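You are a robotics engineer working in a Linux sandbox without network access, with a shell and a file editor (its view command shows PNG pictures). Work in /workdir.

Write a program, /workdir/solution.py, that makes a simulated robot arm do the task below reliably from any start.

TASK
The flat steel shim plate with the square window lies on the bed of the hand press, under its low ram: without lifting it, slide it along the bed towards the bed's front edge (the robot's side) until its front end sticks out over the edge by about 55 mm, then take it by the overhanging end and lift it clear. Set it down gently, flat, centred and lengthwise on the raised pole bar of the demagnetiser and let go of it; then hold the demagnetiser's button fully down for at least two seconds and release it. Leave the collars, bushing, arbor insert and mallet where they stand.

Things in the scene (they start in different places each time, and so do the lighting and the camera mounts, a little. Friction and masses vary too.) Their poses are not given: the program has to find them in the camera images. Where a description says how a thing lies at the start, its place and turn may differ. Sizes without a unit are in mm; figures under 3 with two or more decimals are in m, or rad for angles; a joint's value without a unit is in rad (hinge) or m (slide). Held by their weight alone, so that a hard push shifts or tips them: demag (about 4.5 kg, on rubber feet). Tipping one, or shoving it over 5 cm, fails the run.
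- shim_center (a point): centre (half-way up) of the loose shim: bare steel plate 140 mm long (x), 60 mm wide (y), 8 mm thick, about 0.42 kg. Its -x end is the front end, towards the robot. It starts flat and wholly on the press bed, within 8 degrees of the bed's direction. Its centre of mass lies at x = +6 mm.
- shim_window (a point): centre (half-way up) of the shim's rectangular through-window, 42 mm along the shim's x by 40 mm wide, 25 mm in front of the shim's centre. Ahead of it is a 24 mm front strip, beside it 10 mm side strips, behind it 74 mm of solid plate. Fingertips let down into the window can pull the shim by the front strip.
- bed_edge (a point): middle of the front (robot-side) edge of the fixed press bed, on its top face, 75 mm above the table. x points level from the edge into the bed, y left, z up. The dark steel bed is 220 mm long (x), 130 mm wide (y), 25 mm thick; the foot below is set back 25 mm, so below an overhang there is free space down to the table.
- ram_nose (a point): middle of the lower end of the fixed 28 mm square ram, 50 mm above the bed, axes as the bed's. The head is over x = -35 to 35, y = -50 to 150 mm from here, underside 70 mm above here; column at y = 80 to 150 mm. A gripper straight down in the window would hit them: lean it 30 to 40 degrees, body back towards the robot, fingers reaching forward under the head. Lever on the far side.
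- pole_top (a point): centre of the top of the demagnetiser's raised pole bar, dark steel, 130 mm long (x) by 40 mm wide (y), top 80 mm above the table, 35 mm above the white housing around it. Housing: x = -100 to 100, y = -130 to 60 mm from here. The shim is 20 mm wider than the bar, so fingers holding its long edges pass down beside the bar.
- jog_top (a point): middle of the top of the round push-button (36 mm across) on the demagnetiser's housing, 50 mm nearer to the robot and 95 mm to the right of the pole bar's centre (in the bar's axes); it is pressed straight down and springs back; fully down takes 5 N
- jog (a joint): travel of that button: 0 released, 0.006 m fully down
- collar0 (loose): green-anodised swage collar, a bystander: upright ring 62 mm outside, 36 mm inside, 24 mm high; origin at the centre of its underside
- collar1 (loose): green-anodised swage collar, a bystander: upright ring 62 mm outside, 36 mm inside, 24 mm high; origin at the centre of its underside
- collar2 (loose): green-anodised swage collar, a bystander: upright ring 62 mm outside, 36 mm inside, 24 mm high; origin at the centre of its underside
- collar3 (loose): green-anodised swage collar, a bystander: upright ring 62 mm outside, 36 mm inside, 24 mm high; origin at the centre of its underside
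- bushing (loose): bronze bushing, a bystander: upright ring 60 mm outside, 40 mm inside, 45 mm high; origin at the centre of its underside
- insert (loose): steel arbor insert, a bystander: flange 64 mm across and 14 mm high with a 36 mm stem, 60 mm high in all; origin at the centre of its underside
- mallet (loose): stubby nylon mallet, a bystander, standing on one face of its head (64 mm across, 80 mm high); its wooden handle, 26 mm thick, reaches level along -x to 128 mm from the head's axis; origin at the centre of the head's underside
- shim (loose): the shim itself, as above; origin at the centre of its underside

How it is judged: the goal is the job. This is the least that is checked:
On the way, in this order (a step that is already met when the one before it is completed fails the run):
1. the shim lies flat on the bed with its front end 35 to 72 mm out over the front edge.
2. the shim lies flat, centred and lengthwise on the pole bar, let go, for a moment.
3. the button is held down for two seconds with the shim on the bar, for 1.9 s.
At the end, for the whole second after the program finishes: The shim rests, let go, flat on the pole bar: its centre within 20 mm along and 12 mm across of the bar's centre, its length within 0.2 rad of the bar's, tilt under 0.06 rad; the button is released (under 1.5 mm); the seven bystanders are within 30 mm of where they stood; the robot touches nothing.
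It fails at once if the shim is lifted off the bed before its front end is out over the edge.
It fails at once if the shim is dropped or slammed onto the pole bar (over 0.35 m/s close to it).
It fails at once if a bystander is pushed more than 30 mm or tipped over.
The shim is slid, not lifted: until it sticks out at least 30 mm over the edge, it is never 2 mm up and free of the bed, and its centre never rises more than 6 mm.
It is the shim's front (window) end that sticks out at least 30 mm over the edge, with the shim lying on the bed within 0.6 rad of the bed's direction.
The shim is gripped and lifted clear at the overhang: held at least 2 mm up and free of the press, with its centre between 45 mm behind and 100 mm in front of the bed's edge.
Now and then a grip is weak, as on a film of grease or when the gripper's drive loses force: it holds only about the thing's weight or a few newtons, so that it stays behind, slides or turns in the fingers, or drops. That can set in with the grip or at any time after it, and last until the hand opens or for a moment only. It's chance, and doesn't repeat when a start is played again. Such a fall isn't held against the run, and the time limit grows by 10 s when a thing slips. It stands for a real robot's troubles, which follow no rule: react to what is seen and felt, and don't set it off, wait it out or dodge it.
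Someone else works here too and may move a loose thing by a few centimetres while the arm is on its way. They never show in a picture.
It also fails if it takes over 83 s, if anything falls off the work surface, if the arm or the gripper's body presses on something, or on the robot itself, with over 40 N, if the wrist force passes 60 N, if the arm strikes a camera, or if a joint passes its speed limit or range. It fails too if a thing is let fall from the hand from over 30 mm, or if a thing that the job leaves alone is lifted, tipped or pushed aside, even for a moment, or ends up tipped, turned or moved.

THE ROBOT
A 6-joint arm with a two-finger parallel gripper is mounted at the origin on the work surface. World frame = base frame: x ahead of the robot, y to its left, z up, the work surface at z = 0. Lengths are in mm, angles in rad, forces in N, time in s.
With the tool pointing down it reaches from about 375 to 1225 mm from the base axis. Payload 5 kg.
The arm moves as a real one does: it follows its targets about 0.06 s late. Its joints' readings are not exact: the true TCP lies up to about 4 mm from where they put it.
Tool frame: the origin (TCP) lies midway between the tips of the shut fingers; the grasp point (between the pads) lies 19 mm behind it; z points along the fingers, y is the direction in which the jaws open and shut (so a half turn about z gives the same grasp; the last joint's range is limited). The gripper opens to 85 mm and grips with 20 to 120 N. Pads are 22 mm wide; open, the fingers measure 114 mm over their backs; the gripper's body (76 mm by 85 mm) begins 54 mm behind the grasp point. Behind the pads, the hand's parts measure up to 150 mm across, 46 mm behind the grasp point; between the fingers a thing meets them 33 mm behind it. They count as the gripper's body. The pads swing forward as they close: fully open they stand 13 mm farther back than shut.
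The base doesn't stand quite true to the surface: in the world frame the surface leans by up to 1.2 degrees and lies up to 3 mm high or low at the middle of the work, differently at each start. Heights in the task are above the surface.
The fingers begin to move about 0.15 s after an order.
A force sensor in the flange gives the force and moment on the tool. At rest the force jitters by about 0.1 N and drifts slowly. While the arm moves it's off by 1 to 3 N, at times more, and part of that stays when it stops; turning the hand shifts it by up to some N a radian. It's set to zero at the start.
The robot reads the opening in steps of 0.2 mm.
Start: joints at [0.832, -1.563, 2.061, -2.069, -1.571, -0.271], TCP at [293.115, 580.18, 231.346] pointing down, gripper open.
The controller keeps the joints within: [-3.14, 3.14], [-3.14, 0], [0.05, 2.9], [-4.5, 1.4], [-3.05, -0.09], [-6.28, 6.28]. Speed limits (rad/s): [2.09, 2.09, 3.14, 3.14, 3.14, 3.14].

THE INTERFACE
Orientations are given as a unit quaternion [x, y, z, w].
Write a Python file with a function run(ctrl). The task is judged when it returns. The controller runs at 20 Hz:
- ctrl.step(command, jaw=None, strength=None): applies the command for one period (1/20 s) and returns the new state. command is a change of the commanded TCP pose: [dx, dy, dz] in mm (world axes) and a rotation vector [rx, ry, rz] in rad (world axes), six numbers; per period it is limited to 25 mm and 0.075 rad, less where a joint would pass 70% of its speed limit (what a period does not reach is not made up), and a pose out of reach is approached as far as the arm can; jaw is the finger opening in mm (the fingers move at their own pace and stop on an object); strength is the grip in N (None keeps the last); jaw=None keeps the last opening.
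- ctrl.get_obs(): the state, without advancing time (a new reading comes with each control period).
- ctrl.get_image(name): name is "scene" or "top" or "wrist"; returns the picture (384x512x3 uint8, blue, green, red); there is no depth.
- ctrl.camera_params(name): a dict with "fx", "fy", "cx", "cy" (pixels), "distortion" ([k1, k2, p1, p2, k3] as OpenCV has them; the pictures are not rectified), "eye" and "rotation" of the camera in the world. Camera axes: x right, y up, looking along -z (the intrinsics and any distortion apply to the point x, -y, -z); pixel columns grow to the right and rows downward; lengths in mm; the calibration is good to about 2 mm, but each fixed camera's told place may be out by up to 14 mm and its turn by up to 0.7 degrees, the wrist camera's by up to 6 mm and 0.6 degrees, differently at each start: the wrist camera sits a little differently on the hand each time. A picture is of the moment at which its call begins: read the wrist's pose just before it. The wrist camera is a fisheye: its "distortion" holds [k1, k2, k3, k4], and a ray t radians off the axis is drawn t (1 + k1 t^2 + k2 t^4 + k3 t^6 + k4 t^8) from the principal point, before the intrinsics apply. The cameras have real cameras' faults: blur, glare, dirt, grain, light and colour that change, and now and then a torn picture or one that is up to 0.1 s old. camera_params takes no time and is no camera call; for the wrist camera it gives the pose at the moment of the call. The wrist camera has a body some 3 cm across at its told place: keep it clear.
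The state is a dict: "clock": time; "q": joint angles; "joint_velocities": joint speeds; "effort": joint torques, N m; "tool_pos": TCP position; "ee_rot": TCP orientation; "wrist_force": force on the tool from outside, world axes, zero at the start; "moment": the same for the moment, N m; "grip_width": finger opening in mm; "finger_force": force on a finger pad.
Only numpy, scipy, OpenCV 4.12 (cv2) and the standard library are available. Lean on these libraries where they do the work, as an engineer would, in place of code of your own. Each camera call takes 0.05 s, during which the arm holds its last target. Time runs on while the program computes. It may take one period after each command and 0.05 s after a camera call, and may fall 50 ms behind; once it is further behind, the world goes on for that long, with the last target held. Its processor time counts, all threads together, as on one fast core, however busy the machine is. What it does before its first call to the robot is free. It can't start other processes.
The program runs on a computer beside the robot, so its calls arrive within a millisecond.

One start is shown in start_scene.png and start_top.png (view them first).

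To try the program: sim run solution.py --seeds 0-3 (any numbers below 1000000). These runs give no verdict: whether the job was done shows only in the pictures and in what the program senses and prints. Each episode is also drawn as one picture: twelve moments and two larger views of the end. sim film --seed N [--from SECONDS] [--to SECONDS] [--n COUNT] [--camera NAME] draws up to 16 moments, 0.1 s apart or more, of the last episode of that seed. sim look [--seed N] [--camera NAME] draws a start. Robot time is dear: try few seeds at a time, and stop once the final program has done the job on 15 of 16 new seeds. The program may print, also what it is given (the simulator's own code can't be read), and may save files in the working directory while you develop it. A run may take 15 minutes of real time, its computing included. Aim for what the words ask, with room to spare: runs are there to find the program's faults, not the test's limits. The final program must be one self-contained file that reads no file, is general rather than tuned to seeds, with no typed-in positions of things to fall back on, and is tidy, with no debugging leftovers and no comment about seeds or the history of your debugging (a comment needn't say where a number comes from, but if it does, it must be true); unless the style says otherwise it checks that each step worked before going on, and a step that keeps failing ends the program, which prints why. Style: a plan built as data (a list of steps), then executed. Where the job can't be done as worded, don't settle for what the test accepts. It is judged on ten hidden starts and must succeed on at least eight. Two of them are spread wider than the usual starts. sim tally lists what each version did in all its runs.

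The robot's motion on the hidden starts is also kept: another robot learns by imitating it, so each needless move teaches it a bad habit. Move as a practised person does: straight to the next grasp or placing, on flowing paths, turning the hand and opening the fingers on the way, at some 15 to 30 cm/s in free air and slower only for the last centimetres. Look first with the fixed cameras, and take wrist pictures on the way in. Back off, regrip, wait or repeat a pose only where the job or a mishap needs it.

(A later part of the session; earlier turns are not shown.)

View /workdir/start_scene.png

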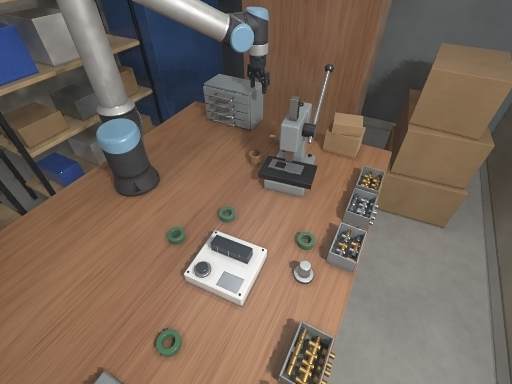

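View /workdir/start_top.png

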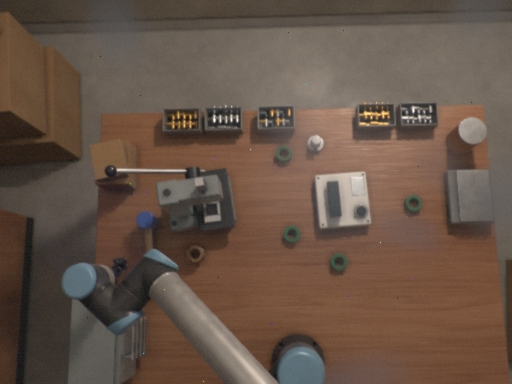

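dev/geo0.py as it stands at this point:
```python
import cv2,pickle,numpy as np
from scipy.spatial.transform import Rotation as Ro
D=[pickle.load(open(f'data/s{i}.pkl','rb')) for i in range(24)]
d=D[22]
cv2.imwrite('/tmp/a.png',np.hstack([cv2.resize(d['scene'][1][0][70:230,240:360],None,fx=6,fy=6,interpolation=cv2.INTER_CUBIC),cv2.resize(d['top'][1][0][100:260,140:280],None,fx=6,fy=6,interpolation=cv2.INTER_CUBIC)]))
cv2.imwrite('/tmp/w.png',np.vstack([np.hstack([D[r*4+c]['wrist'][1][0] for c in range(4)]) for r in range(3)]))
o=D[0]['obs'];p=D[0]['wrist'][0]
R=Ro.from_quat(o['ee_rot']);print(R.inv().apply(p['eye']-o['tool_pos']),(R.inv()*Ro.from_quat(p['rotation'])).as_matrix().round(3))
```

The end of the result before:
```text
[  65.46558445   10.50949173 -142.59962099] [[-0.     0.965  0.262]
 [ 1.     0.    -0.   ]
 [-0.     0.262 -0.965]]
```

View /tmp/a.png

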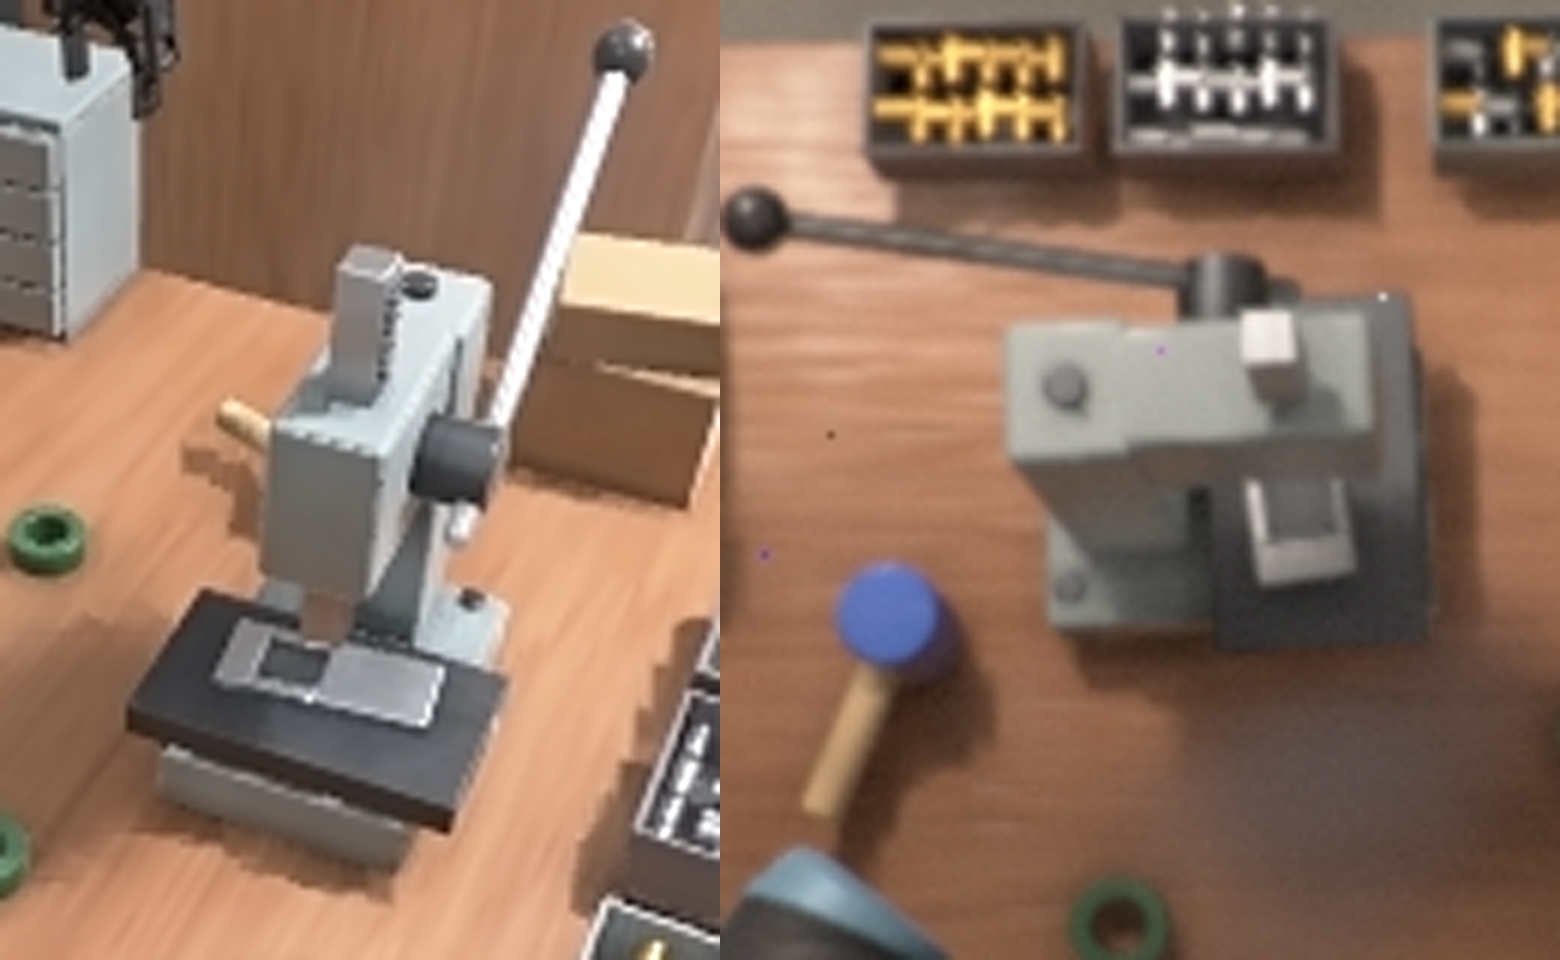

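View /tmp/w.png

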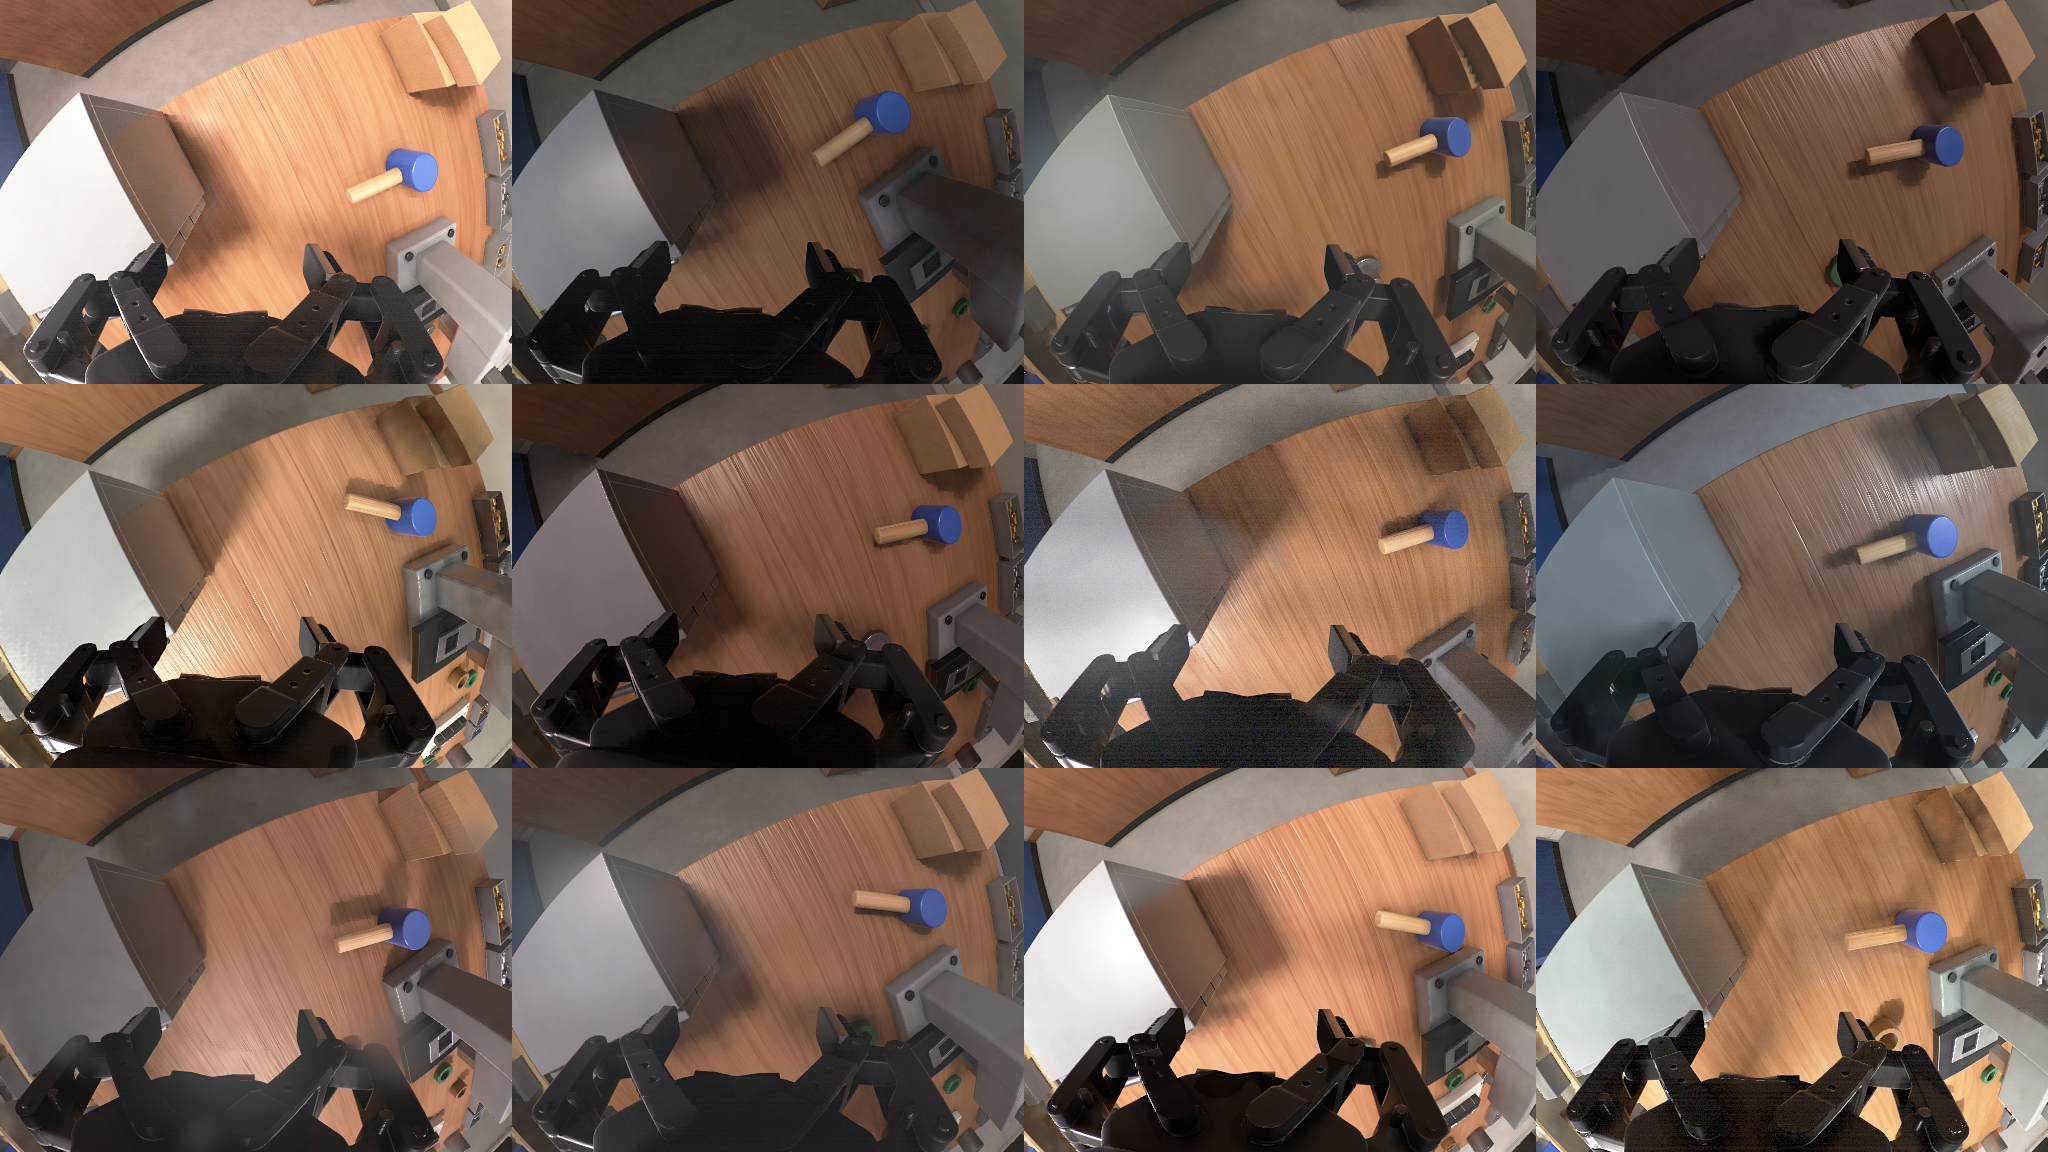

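```bash
cd /workdir; cat > dev/geo1.py <<'E'
import cv2,pickle,numpy as np
from scipy.spatial.transform import Rotation as Ro
from scipy.optimize import least_squares
d=pickle.load(open('data/s22.pkl','rb'))
def proj(p,P):
    c=Ro.from_quat(p['rotation']).inv().apply(P-p['eye'])*[1,-1,-1]
    return c[...,:2]/c[...,2:]*[p['fx'],p['fy']]+[p['cx'],p['cy']]
S=lambda u,v:np.array([240+(u+.5)/6-.5,70+(v+.5)/6-.5]); T=lambda u,v:np.array([140+(u-720+.5)/6-.5,100+(v+.5)/6-.5])
def W(x,o,L):
    return Ro.from_euler('z',x[2]).apply(L)+[x[0]+o[0],x[1]+o[1],0]
def res(x):
    rx,H,RT=x[5:8]; r=[]
    for L,u in [((0,65,75),S(203,592)),((0,-65,75),S(128,708)),((220,-65,75),S(458,808)),((220,65,75),S(508,682)),((0,-65,50),S(130,733)),((220,-65,50),S(448,832)),
       ((rx-35,-50,H),S(270,430)),((rx+35,-50,H),S(380,457)),((rx-35,-50,195),S(265,578)),((rx+35,-50,195),S(368,597)),((rx-14,-14,125),S(301,638)),((rx+14,-14,RT),S(380,272)),((rx+35,150,H),S(492,280))]:
        r+=list(proj(d['scene'][0],W(x,(0,0),np.array(L,float)))-u)
    for L,u in [((0,65,75),T(1215,645)),((0,-65,75),T(1430,640)),((220,-65,75),T(1408,297)),((rx-35,-50,H),T(1370,432)),((rx+35,-50,H),T(1368,313)),((rx-35,150,H),T(1010,456)),((rx+35,150,H),T(1008,325))]:
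        r+=list(proj(d['top'][0],W(x,x[3:5],np.array(L,float)))-u)
    return np.array(r)
s=least_squares(res,[550,200,0,0,0,110,290,360]);print(s.x.round(2),s.fun.round(1))
E
python3 dev/geo1.py; python3 -c "
import cv2,pickle,numpy as np
d=pickle.load(open('data/s22.pkl','rb'));e=pickle.load(open('data/s10.pkl','rb'))
cv2.imwrite('/tmp/a.png',np.vstack([cv2.resize(x['wrist'][1][0][220:384,0:460],None,fx=4,fy=4,interpolation=cv2.INTER_CUBIC) for x in (d,e)]))"
```

View /tmp/a.png

```text
[ 5.2412e+02  2.0009e+02  4.0000e-02  7.0900e+00 -5.6200e+00  1.1242e+02
  2.9815e+02  3.8417e+02] [ 0.1 -1.2 -0.5 -0.6 -0.  -0.2  1.4 -1.7 -0.7 -0.2  0.8  0.4 -1.4 -0.
  1.   0.5 -1.9 -0.1  0.1  2.   0.2  0.1  0.9  0.1 -0.  -0.2 -0.4  1.2
 -0.6  0.1  0.3 -1.1  1.5  0.5  0.8 -0.8 -0.7 -0.3 -0.9  0.4]
```

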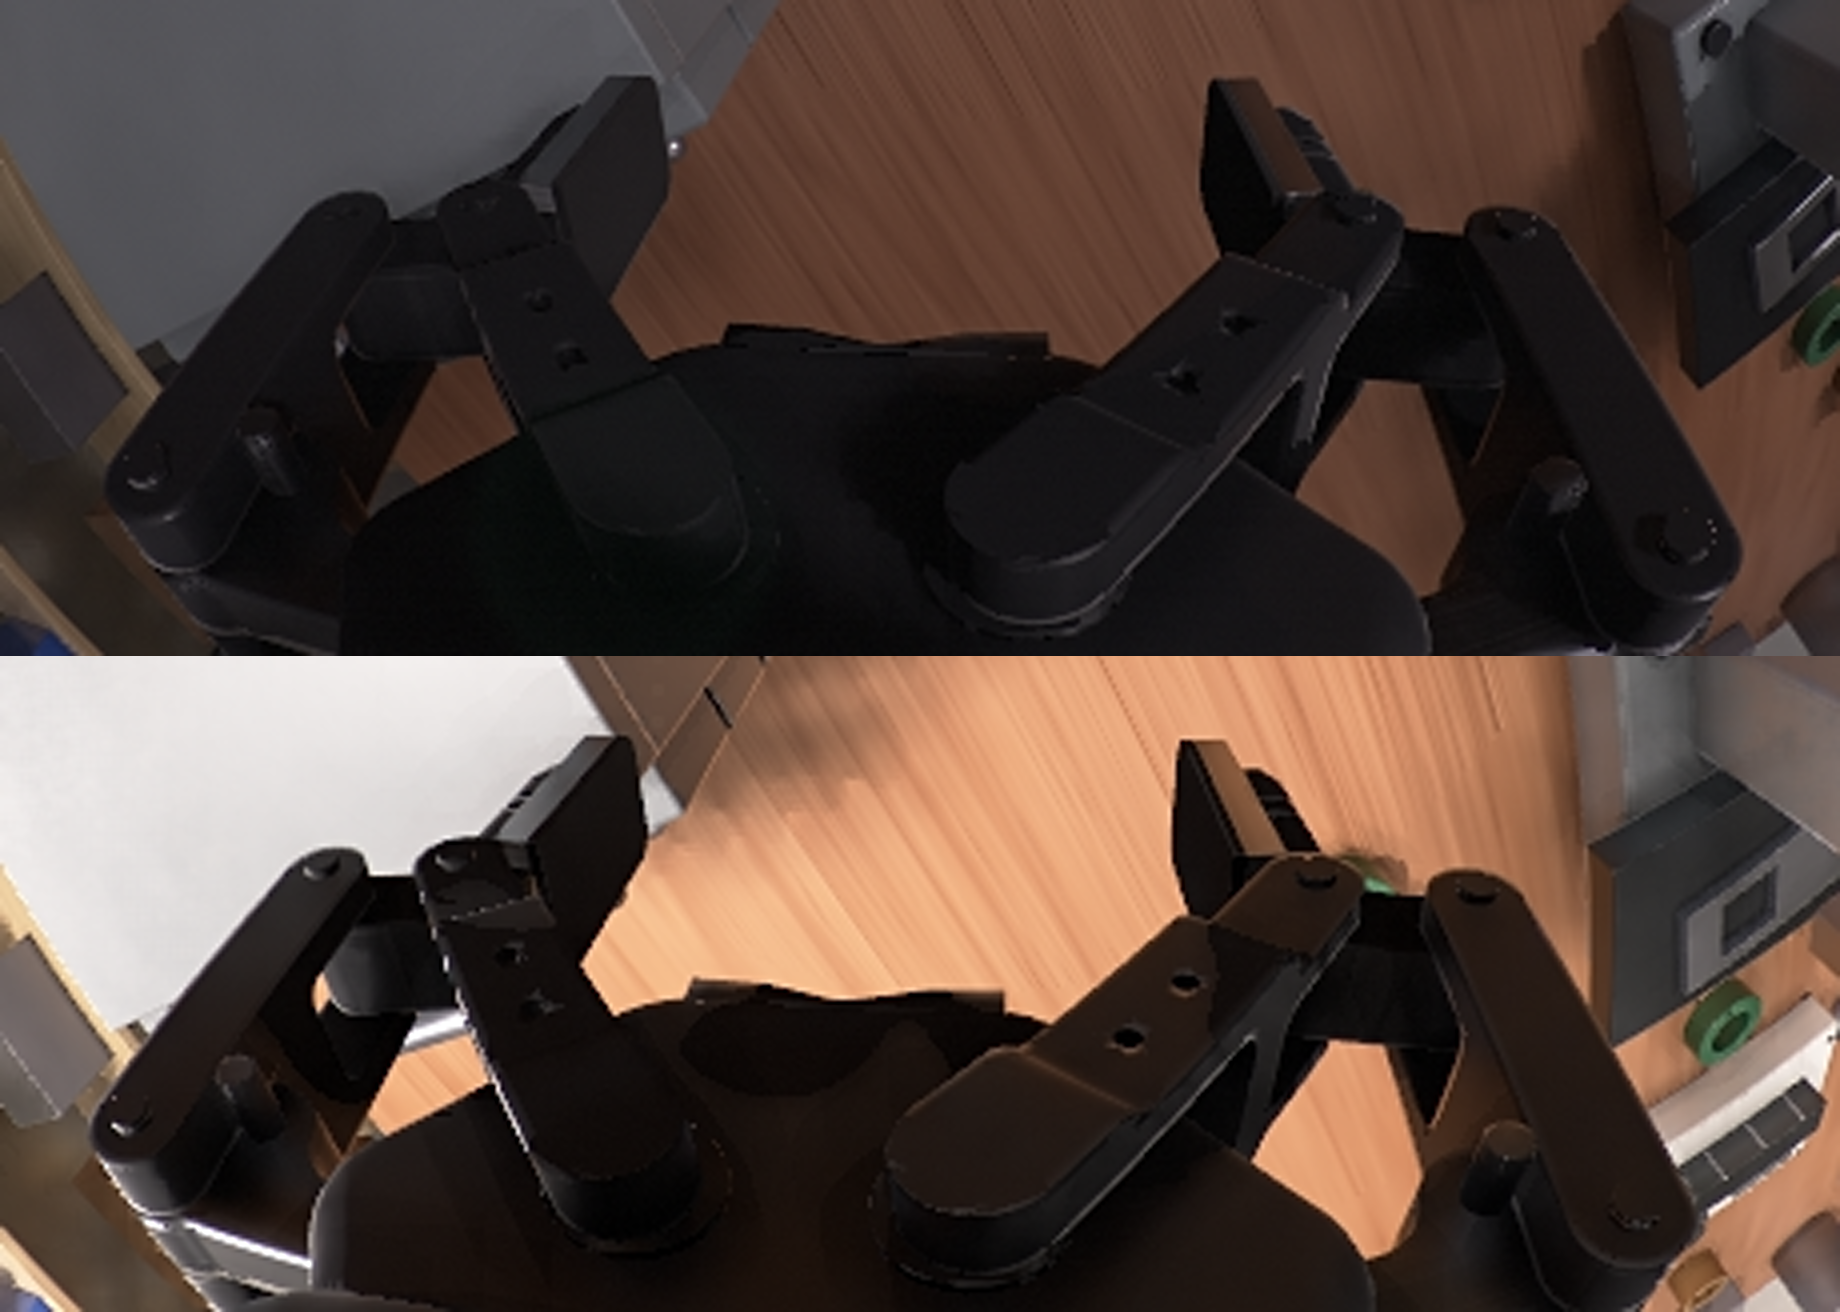

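```bash
cd /workdir; cat > dev/vis.py <<'E'
import cv2
import numpy as np
from scipy.spatial.transform import Rotation

cv2.setNumThreads(1)

class Pose:
    def __init__(self, pos=(0, 0, 0), rot=np.eye(3)):
        self.pos, self.rot = np.array(pos, float), np.array(rot, float)
    @staticmethod
    def planar(x, y, z, yaw=0.0):
        return Pose((x, y, z), Rotation.from_rotvec((0, 0, yaw)).as_matrix())
    def __call__(self, points):
        return np.asarray(points, float) @ self.rot.T + self.pos
    def __matmul__(self, other):
        return Pose(self(other.pos), self.rot @ other.rot)
    @property
    def inv(self):
        return Pose(-self.pos @ self.rot, self.rot.T)
    @property
    def yaw(self):
        return np.arctan2(self.rot[1, 0], self.rot[0, 0])
    def nudged(self, d):
        return self @ Pose(d[:3], Rotation.from_rotvec(d[3:]).as_matrix())

def rectangle(x0, x1, y0, y1, z):
    c = [(x0, y0, z), (x1, y0, z), (x1, y1, z), (x0, y1, z)]
    return list(zip(c, c[1:] + c[:1]))

def circle(x, y, z, r, n=12):
    c = [(x + r * np.cos(a), y + r * np.sin(a), z) for a in np.arange(n) * 2 * np.pi / n]
    return list(zip(c, c[1:] + c[:1]))

class Model:
    def __init__(self, lines, boxes, spacing):
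        points, along = [], []
        for a, b in np.array(lines, float):
            length = np.linalg.norm(b - a)
            n = max(1, round(length / spacing))
            points.append(a + np.outer((np.arange(n) + 0.5) / n, b - a))
            along.append(np.tile((b - a) / length, (n, 1)))
        self.points, self.along = np.vstack(points), np.vstack(along)
        self.boxes = np.array(boxes, float).reshape(-1, 3, 2)

def hidden(eye, points, boxes):
    if not len(boxes): return np.zeros(len(points), bool)
    ray = (points - eye)[:, None, :] + 1e-9
    a, b = (boxes[:, :, 0] + 0.2 - eye) / ray, (boxes[:, :, 1] - 0.2 - eye) / ray
    enter, leave = np.minimum(a, b).max(2), np.maximum(a, b).min(2)
    return ((enter < leave) & (enter < 1) & (leave > 0)).any(1)

RAM_X = 110
PRESS = Model(
    rectangle(0, 220, -65, 65, 0) + rectangle(0, 220, -65, 65, -25)
    + rectangle(RAM_X - 35, RAM_X + 35, -50, 150, 220) + rectangle(RAM_X - 35, RAM_X + 35, -50, 80, 120),
    [(0, 220, -65, 65, -25, 0), (RAM_X - 35, RAM_X + 35, -50, 150, 120, 220), (RAM_X - 14, RAM_X + 14, -14, 14, 50, 310),
     (RAM_X - 35, RAM_X + 35, 80, 150, -50, 220), (25, 195, -70, 170, -75, -45)], 8)
DEMAG = Model(
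    rectangle(-65, 65, -20, 20, 0) + rectangle(-65, 65, -20, 20, -35) + rectangle(-100, 100, -130, 60, -35) + circle(-50, -95, -22, 18),
    [(-65, 65, -20, 20, -35, 0), (-100, 100, -130, 60, -75, -35)], 8)

class View:
    def __init__(self, image, params, fisheye):
        self.K = np.array([[params["fx"], 0, params["cx"]], [0, params["fy"], params["cy"]], [0, 0, 1]])
        self.dist = np.array(params["distortion"], float)
        self.lens = cv2.fisheye if fisheye else cv2
        self.pose = Pose(params["eye"], Rotation.from_quat(params["rotation"]).as_matrix() * (1, -1, -1))
        self.image = cv2.GaussianBlur(np.sqrt(image.astype(np.float32) + 8), (0, 0), 0.7)
        self.occluders = []
    def project(self, points):
        p = self.pose.inv(points).reshape(-1, 1, 3)
        return self.lens.projectPoints(p, np.zeros(3), np.zeros(3), self.K, self.dist)[0].reshape(-1, 2)
    def visible(self, model, pose):
        points = pose(model.points)
        seen = self.pose.inv(points)[:, 2] > 10
        for frame, boxes in self.occluders + [(pose, model.boxes)]:
            to = frame.inv
            seen &= ~hidden(to(self.pose.pos), to(points), boxes)
        return seen
    def plan(self, frame, z, corner, size, cell):
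        to = self.pose.inv @ frame
        H = np.column_stack([to.rot[:, 0] * cell, to.rot[:, 1] * cell, to((*corner, z))])
        maps = self.lens.initUndistortRectifyMap(self.K, self.dist, np.linalg.inv(H), np.eye(3), size, cv2.CV_32FC1)
        return cv2.remap(self.image, *maps, cv2.INTER_LINEAR, borderMode=cv2.BORDER_REPLICATE)

def edge_directions(plan):
    gx, gy = cv2.Scharr(plan, -1, 1, 0), cv2.Scharr(plan, -1, 0, 1)
    total = np.ones((1, 3), np.float32)
    xx, yy, xy = (cv2.transform(m, total) for m in (gx * gx, gy * gy, gx * gy))
    energy = xx + yy
    norm = energy + 6 * np.median(energy[::3, ::3]) + 20
    return (xx - yy) / norm, 2 * xy / norm

def search_map(view, model, frame, reach, yaws, cell):
    seen = view.visible(model, frame) & (np.abs(model.along[:, 2]) < 0.1)
    points, along = model.points[seen], model.along[seen]
    nx, ny = (int(r / cell) for r in reach)
    scores = np.zeros((len(yaws), 2 * ny + 1, 2 * nx + 1), np.float32)
    for z in np.unique(points[:, 2]):
        here = points[:, 2] == z
        spots = np.outer(np.exp(1j * yaws), points[here, 0] + 1j * points[here, 1]) / cell
        cols, rows = np.rint(spots.real).astype(int), np.rint(spots.imag).astype(int)
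        c0, r0 = cols.min(), rows.min()
        size = (cols.max() - c0 + 2 * nx + 1, rows.max() - r0 + 2 * ny + 1)
        cos2, sin2 = edge_directions(view.plan(frame, z, ((c0 - nx) * cell, (r0 - ny) * cell), size, cell))
        heading = np.round(np.arctan2(along[here, 1], along[here, 0]) % np.pi, 3)
        for k, yaw in enumerate(yaws):
            for h in np.unique(heading):
                match = cv2.addWeighted(cos2, -np.cos(2 * (h + yaw)), sin2, -np.sin(2 * (h + yaw)), 0)
                for c, r in zip(cols[k, heading == h] - c0, rows[k, heading == h] - r0):
                    scores[k] += match[r:r + 2 * ny + 1, c:c + 2 * nx + 1]
    return scores / max(len(points), 1)

def best(scores, frame, yaws, cell):
    k, r, c = np.unravel_index(scores.argmax(), scores.shape)
    return frame @ Pose.planar((c - scores.shape[2] // 2) * cell, (r - scores.shape[1] // 2) * cell, 0, yaws[k]), scores.max()

def draw(img, view, model, pose, col=(0,255,0), f=1):
    for u in view.project(pose(model.points[view.visible(model, pose)])):
        if np.abs(u).max()<3000: cv2.circle(img, tuple(np.rint(((u+.5)*f-.5)*8).astype(int)), 6, col, -1, cv2.LINE_AA, 3)
E
cat > dev/t1.py <<'E'
import sys,pickle,time; sys.path.insert(0,'dev')
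from vis import *
from scipy.ndimage import maximum_filter
out=[]
for i in range(24):
    d=pickle.load(open(f'data/s{i}.pkl','rb'))
    s=f'{i:2d}'
    for M,z in ((PRESS,75),(DEMAG,80)):
      for n in ('top','scene'):
        t=time.process_time()
        v=View(d[n][1][0],d[n][0],False)
        yaws=np.radians(np.arange(-42,43,3.)); fr=Pose((600,0,z))
        sc=search_map(v,M,fr,(300,550),yaws,5)
        p,q=best(sc,fr,yaws,5)
        m=sc.max(0); r,c=np.unravel_index(m.argmax(),m.shape); m[max(r-10,0):r+11,max(c-10,0):c+11]=0
        s+=f' | {p.pos[0]:4.0f} {p.pos[1]:4.0f} {np.degrees(p.yaw):3.0f} {q:.2f}/{m.max():.2f} {time.process_time()-t:.2f}s'
    print(s)
E
python3 dev/t1.py
```

```text
 0 |  455  195  -9 0.50/0.37 0.18s |  425  210  -9 0.45/0.32 0.18s |  490 -275 -12 0.88/0.28 0.16s |  475 -275 -12 0.81/0.27 0.16s
 1 |  435  340   6 0.60/0.32 0.16s |  445  315   6 0.56/0.31 0.18s |  430 -140   0 0.90/0.32 0.16s |  450 -170   0 0.85/0.38 0.16s
 2 |  565  195  -9 0.55/0.35 0.16s |  540  205  -6 0.63/0.36 0.18s |  620 -220  -9 0.87/0.31 0.16s |  610 -220  -9 0.81/0.36 0.15s
 3 |  480   85   0 0.57/0.50 0.15s |  480   90   3 0.63/0.38 0.18s |  505 -170   0 0.89/0.34 0.15s |  515 -160   0 0.73/0.34 0.16s
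 4 |  510  285  -9 0.64/0.36 0.16s |  505  295  -9 0.57/0.37 0.18s |  650 -195   0 0.87/0.37 0.15s |  660 -190   0 0.84/0.34 0.16s
 5 |  525  180  -6 0.60/0.32 0.16s |  525  180  -6 0.54/0.30 0.18s |  475  -90  -6 0.88/0.33 0.16s |  480 -105  -6 0.72/0.32 0.16s
 6 |  435  130  -3 0.52/0.32 0.16s |  430  150  -3 0.49/0.32 0.18s |  455 -305   9 0.82/0.33 0.15s |  455 -295   9 0.71/0.29 0.13s
 7 |  495  280  -6 0.56/0.38 0.14s |  480  300  -6 0.60/0.40 0.18s |  545 -255  -6 0.87/0.34 0.16s |  535 -250  -6 0.81/0.35 0.15s
 8 |  495  245   3 0.52/0.39 0.16s |  510  230   6 0.67/0.39 0.18s |  560 -285  -6 0.86/0.32 0.16s |  580 -285  -6 0.72/0.42 0.16s
 9 |  480  250   3 0.47/0.30 0.18s |  455  260   3 0.65/0.34 0.18s |  590 -275  -9 0.79/0.26 0.16s |  570 -275  -9 0.82/0.34 0.15s
10 |  485  265  -6 0.64/0.36 0.17s |  485  275  -6 0.50/0.34 0.18s |  605  -80  -3 0.89/0.33 0.16s |  615  -75  -3 0.80/0.32 0.16s
11 |  460  275  -9 0.57/0.36 0.15s |  465  260  -9 0.58/0.35 0.16s |  445 -115   0 0.44/0.32 0.16s |  455 -130   0 0.81/0.36 0.15s
12 |  400  370  -6 0.52/0.38 0.16s |  405  345  -6 0.56/0.35 0.19s |  560 -120   0 0.84/0.36 0.16s |  565 -140   0 0.73/0.36 0.16s
13 |  505  275  -6 0.48/0.37 0.16s |  485  260  -3 0.62/0.37 0.17s |  505 -140   9 0.84/0.30 0.16s |  485 -150   6 0.79/0.34 0.15s
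14 |  470   95   6 0.53/0.47 0.16s |  460  100   6 0.60/0.35 0.18s |  615 -260  -9 0.83/0.33 0.15s |  610 -260  -9 0.80/0.29 0.15s
15 |  545  225  -9 0.51/0.41 0.16s |  545  215  -9 0.64/0.40 0.17s |  505  -65   9 0.80/0.39 0.16s |  515  -85   9 0.80/0.39 0.15s
16 |  570  200  -3 0.58/0.36 0.13s |  585  225  -3 0.58/0.33 0.17s |  565 -160   3 0.83/0.38 0.15s |  580 -135   6 0.73/0.32 0.15s
17 |  535  245  -3 0.63/0.40 0.16s |  550  245  -3 0.59/0.31 0.19s |  620 -275   0 0.86/0.38 0.16s |  645 -290   3 0.80/0.30 0.16s
18 |  425  315  -6 0.58/0.40 0.15s |  435  305  -6 0.47/0.29 0.20s |  500 -265   6 0.87/0.34 0.15s |  510 -280   6 0.79/0.36 0.16s
19 |  570  270  -9 0.61/0.45 0.16s |  545  260  -6 0.60/0.35 0.18s |  540 -230   0 0.76/0.38 0.16s |  520 -250  -3 0.77/0.35 0.16s
20 |  450   85   3 0.57/0.37 0.13s |  455   90   0 0.62/0.38 0.16s |  515 -215  -6 0.86/0.35 0.13s |  520 -200  -6 0.82/0.38 0.14s
21 |  580  205  -9 0.49/0.43 0.14s |  555  205  -9 0.53/0.37 0.16s |  475 -295   3 0.85/0.35 0.15s |  450 -310   3 0.74/0.34 0.13s
22 |  535  195   3 0.49/0.40 0.16s |  525  205   0 0.64/0.36 0.19s |  500 -275  -9 0.86/0.33 0.16s |  495 -270 -12 0.83/0.33 0.16s
23 |  520  190  -9 0.49/0.38 0.15s |  510  205  -6 0.66/0.38 0.18s |  475 -200  -3 0.76/0.35 0.16s |  475 -180  -3 0.78/0.37 0.15s
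```

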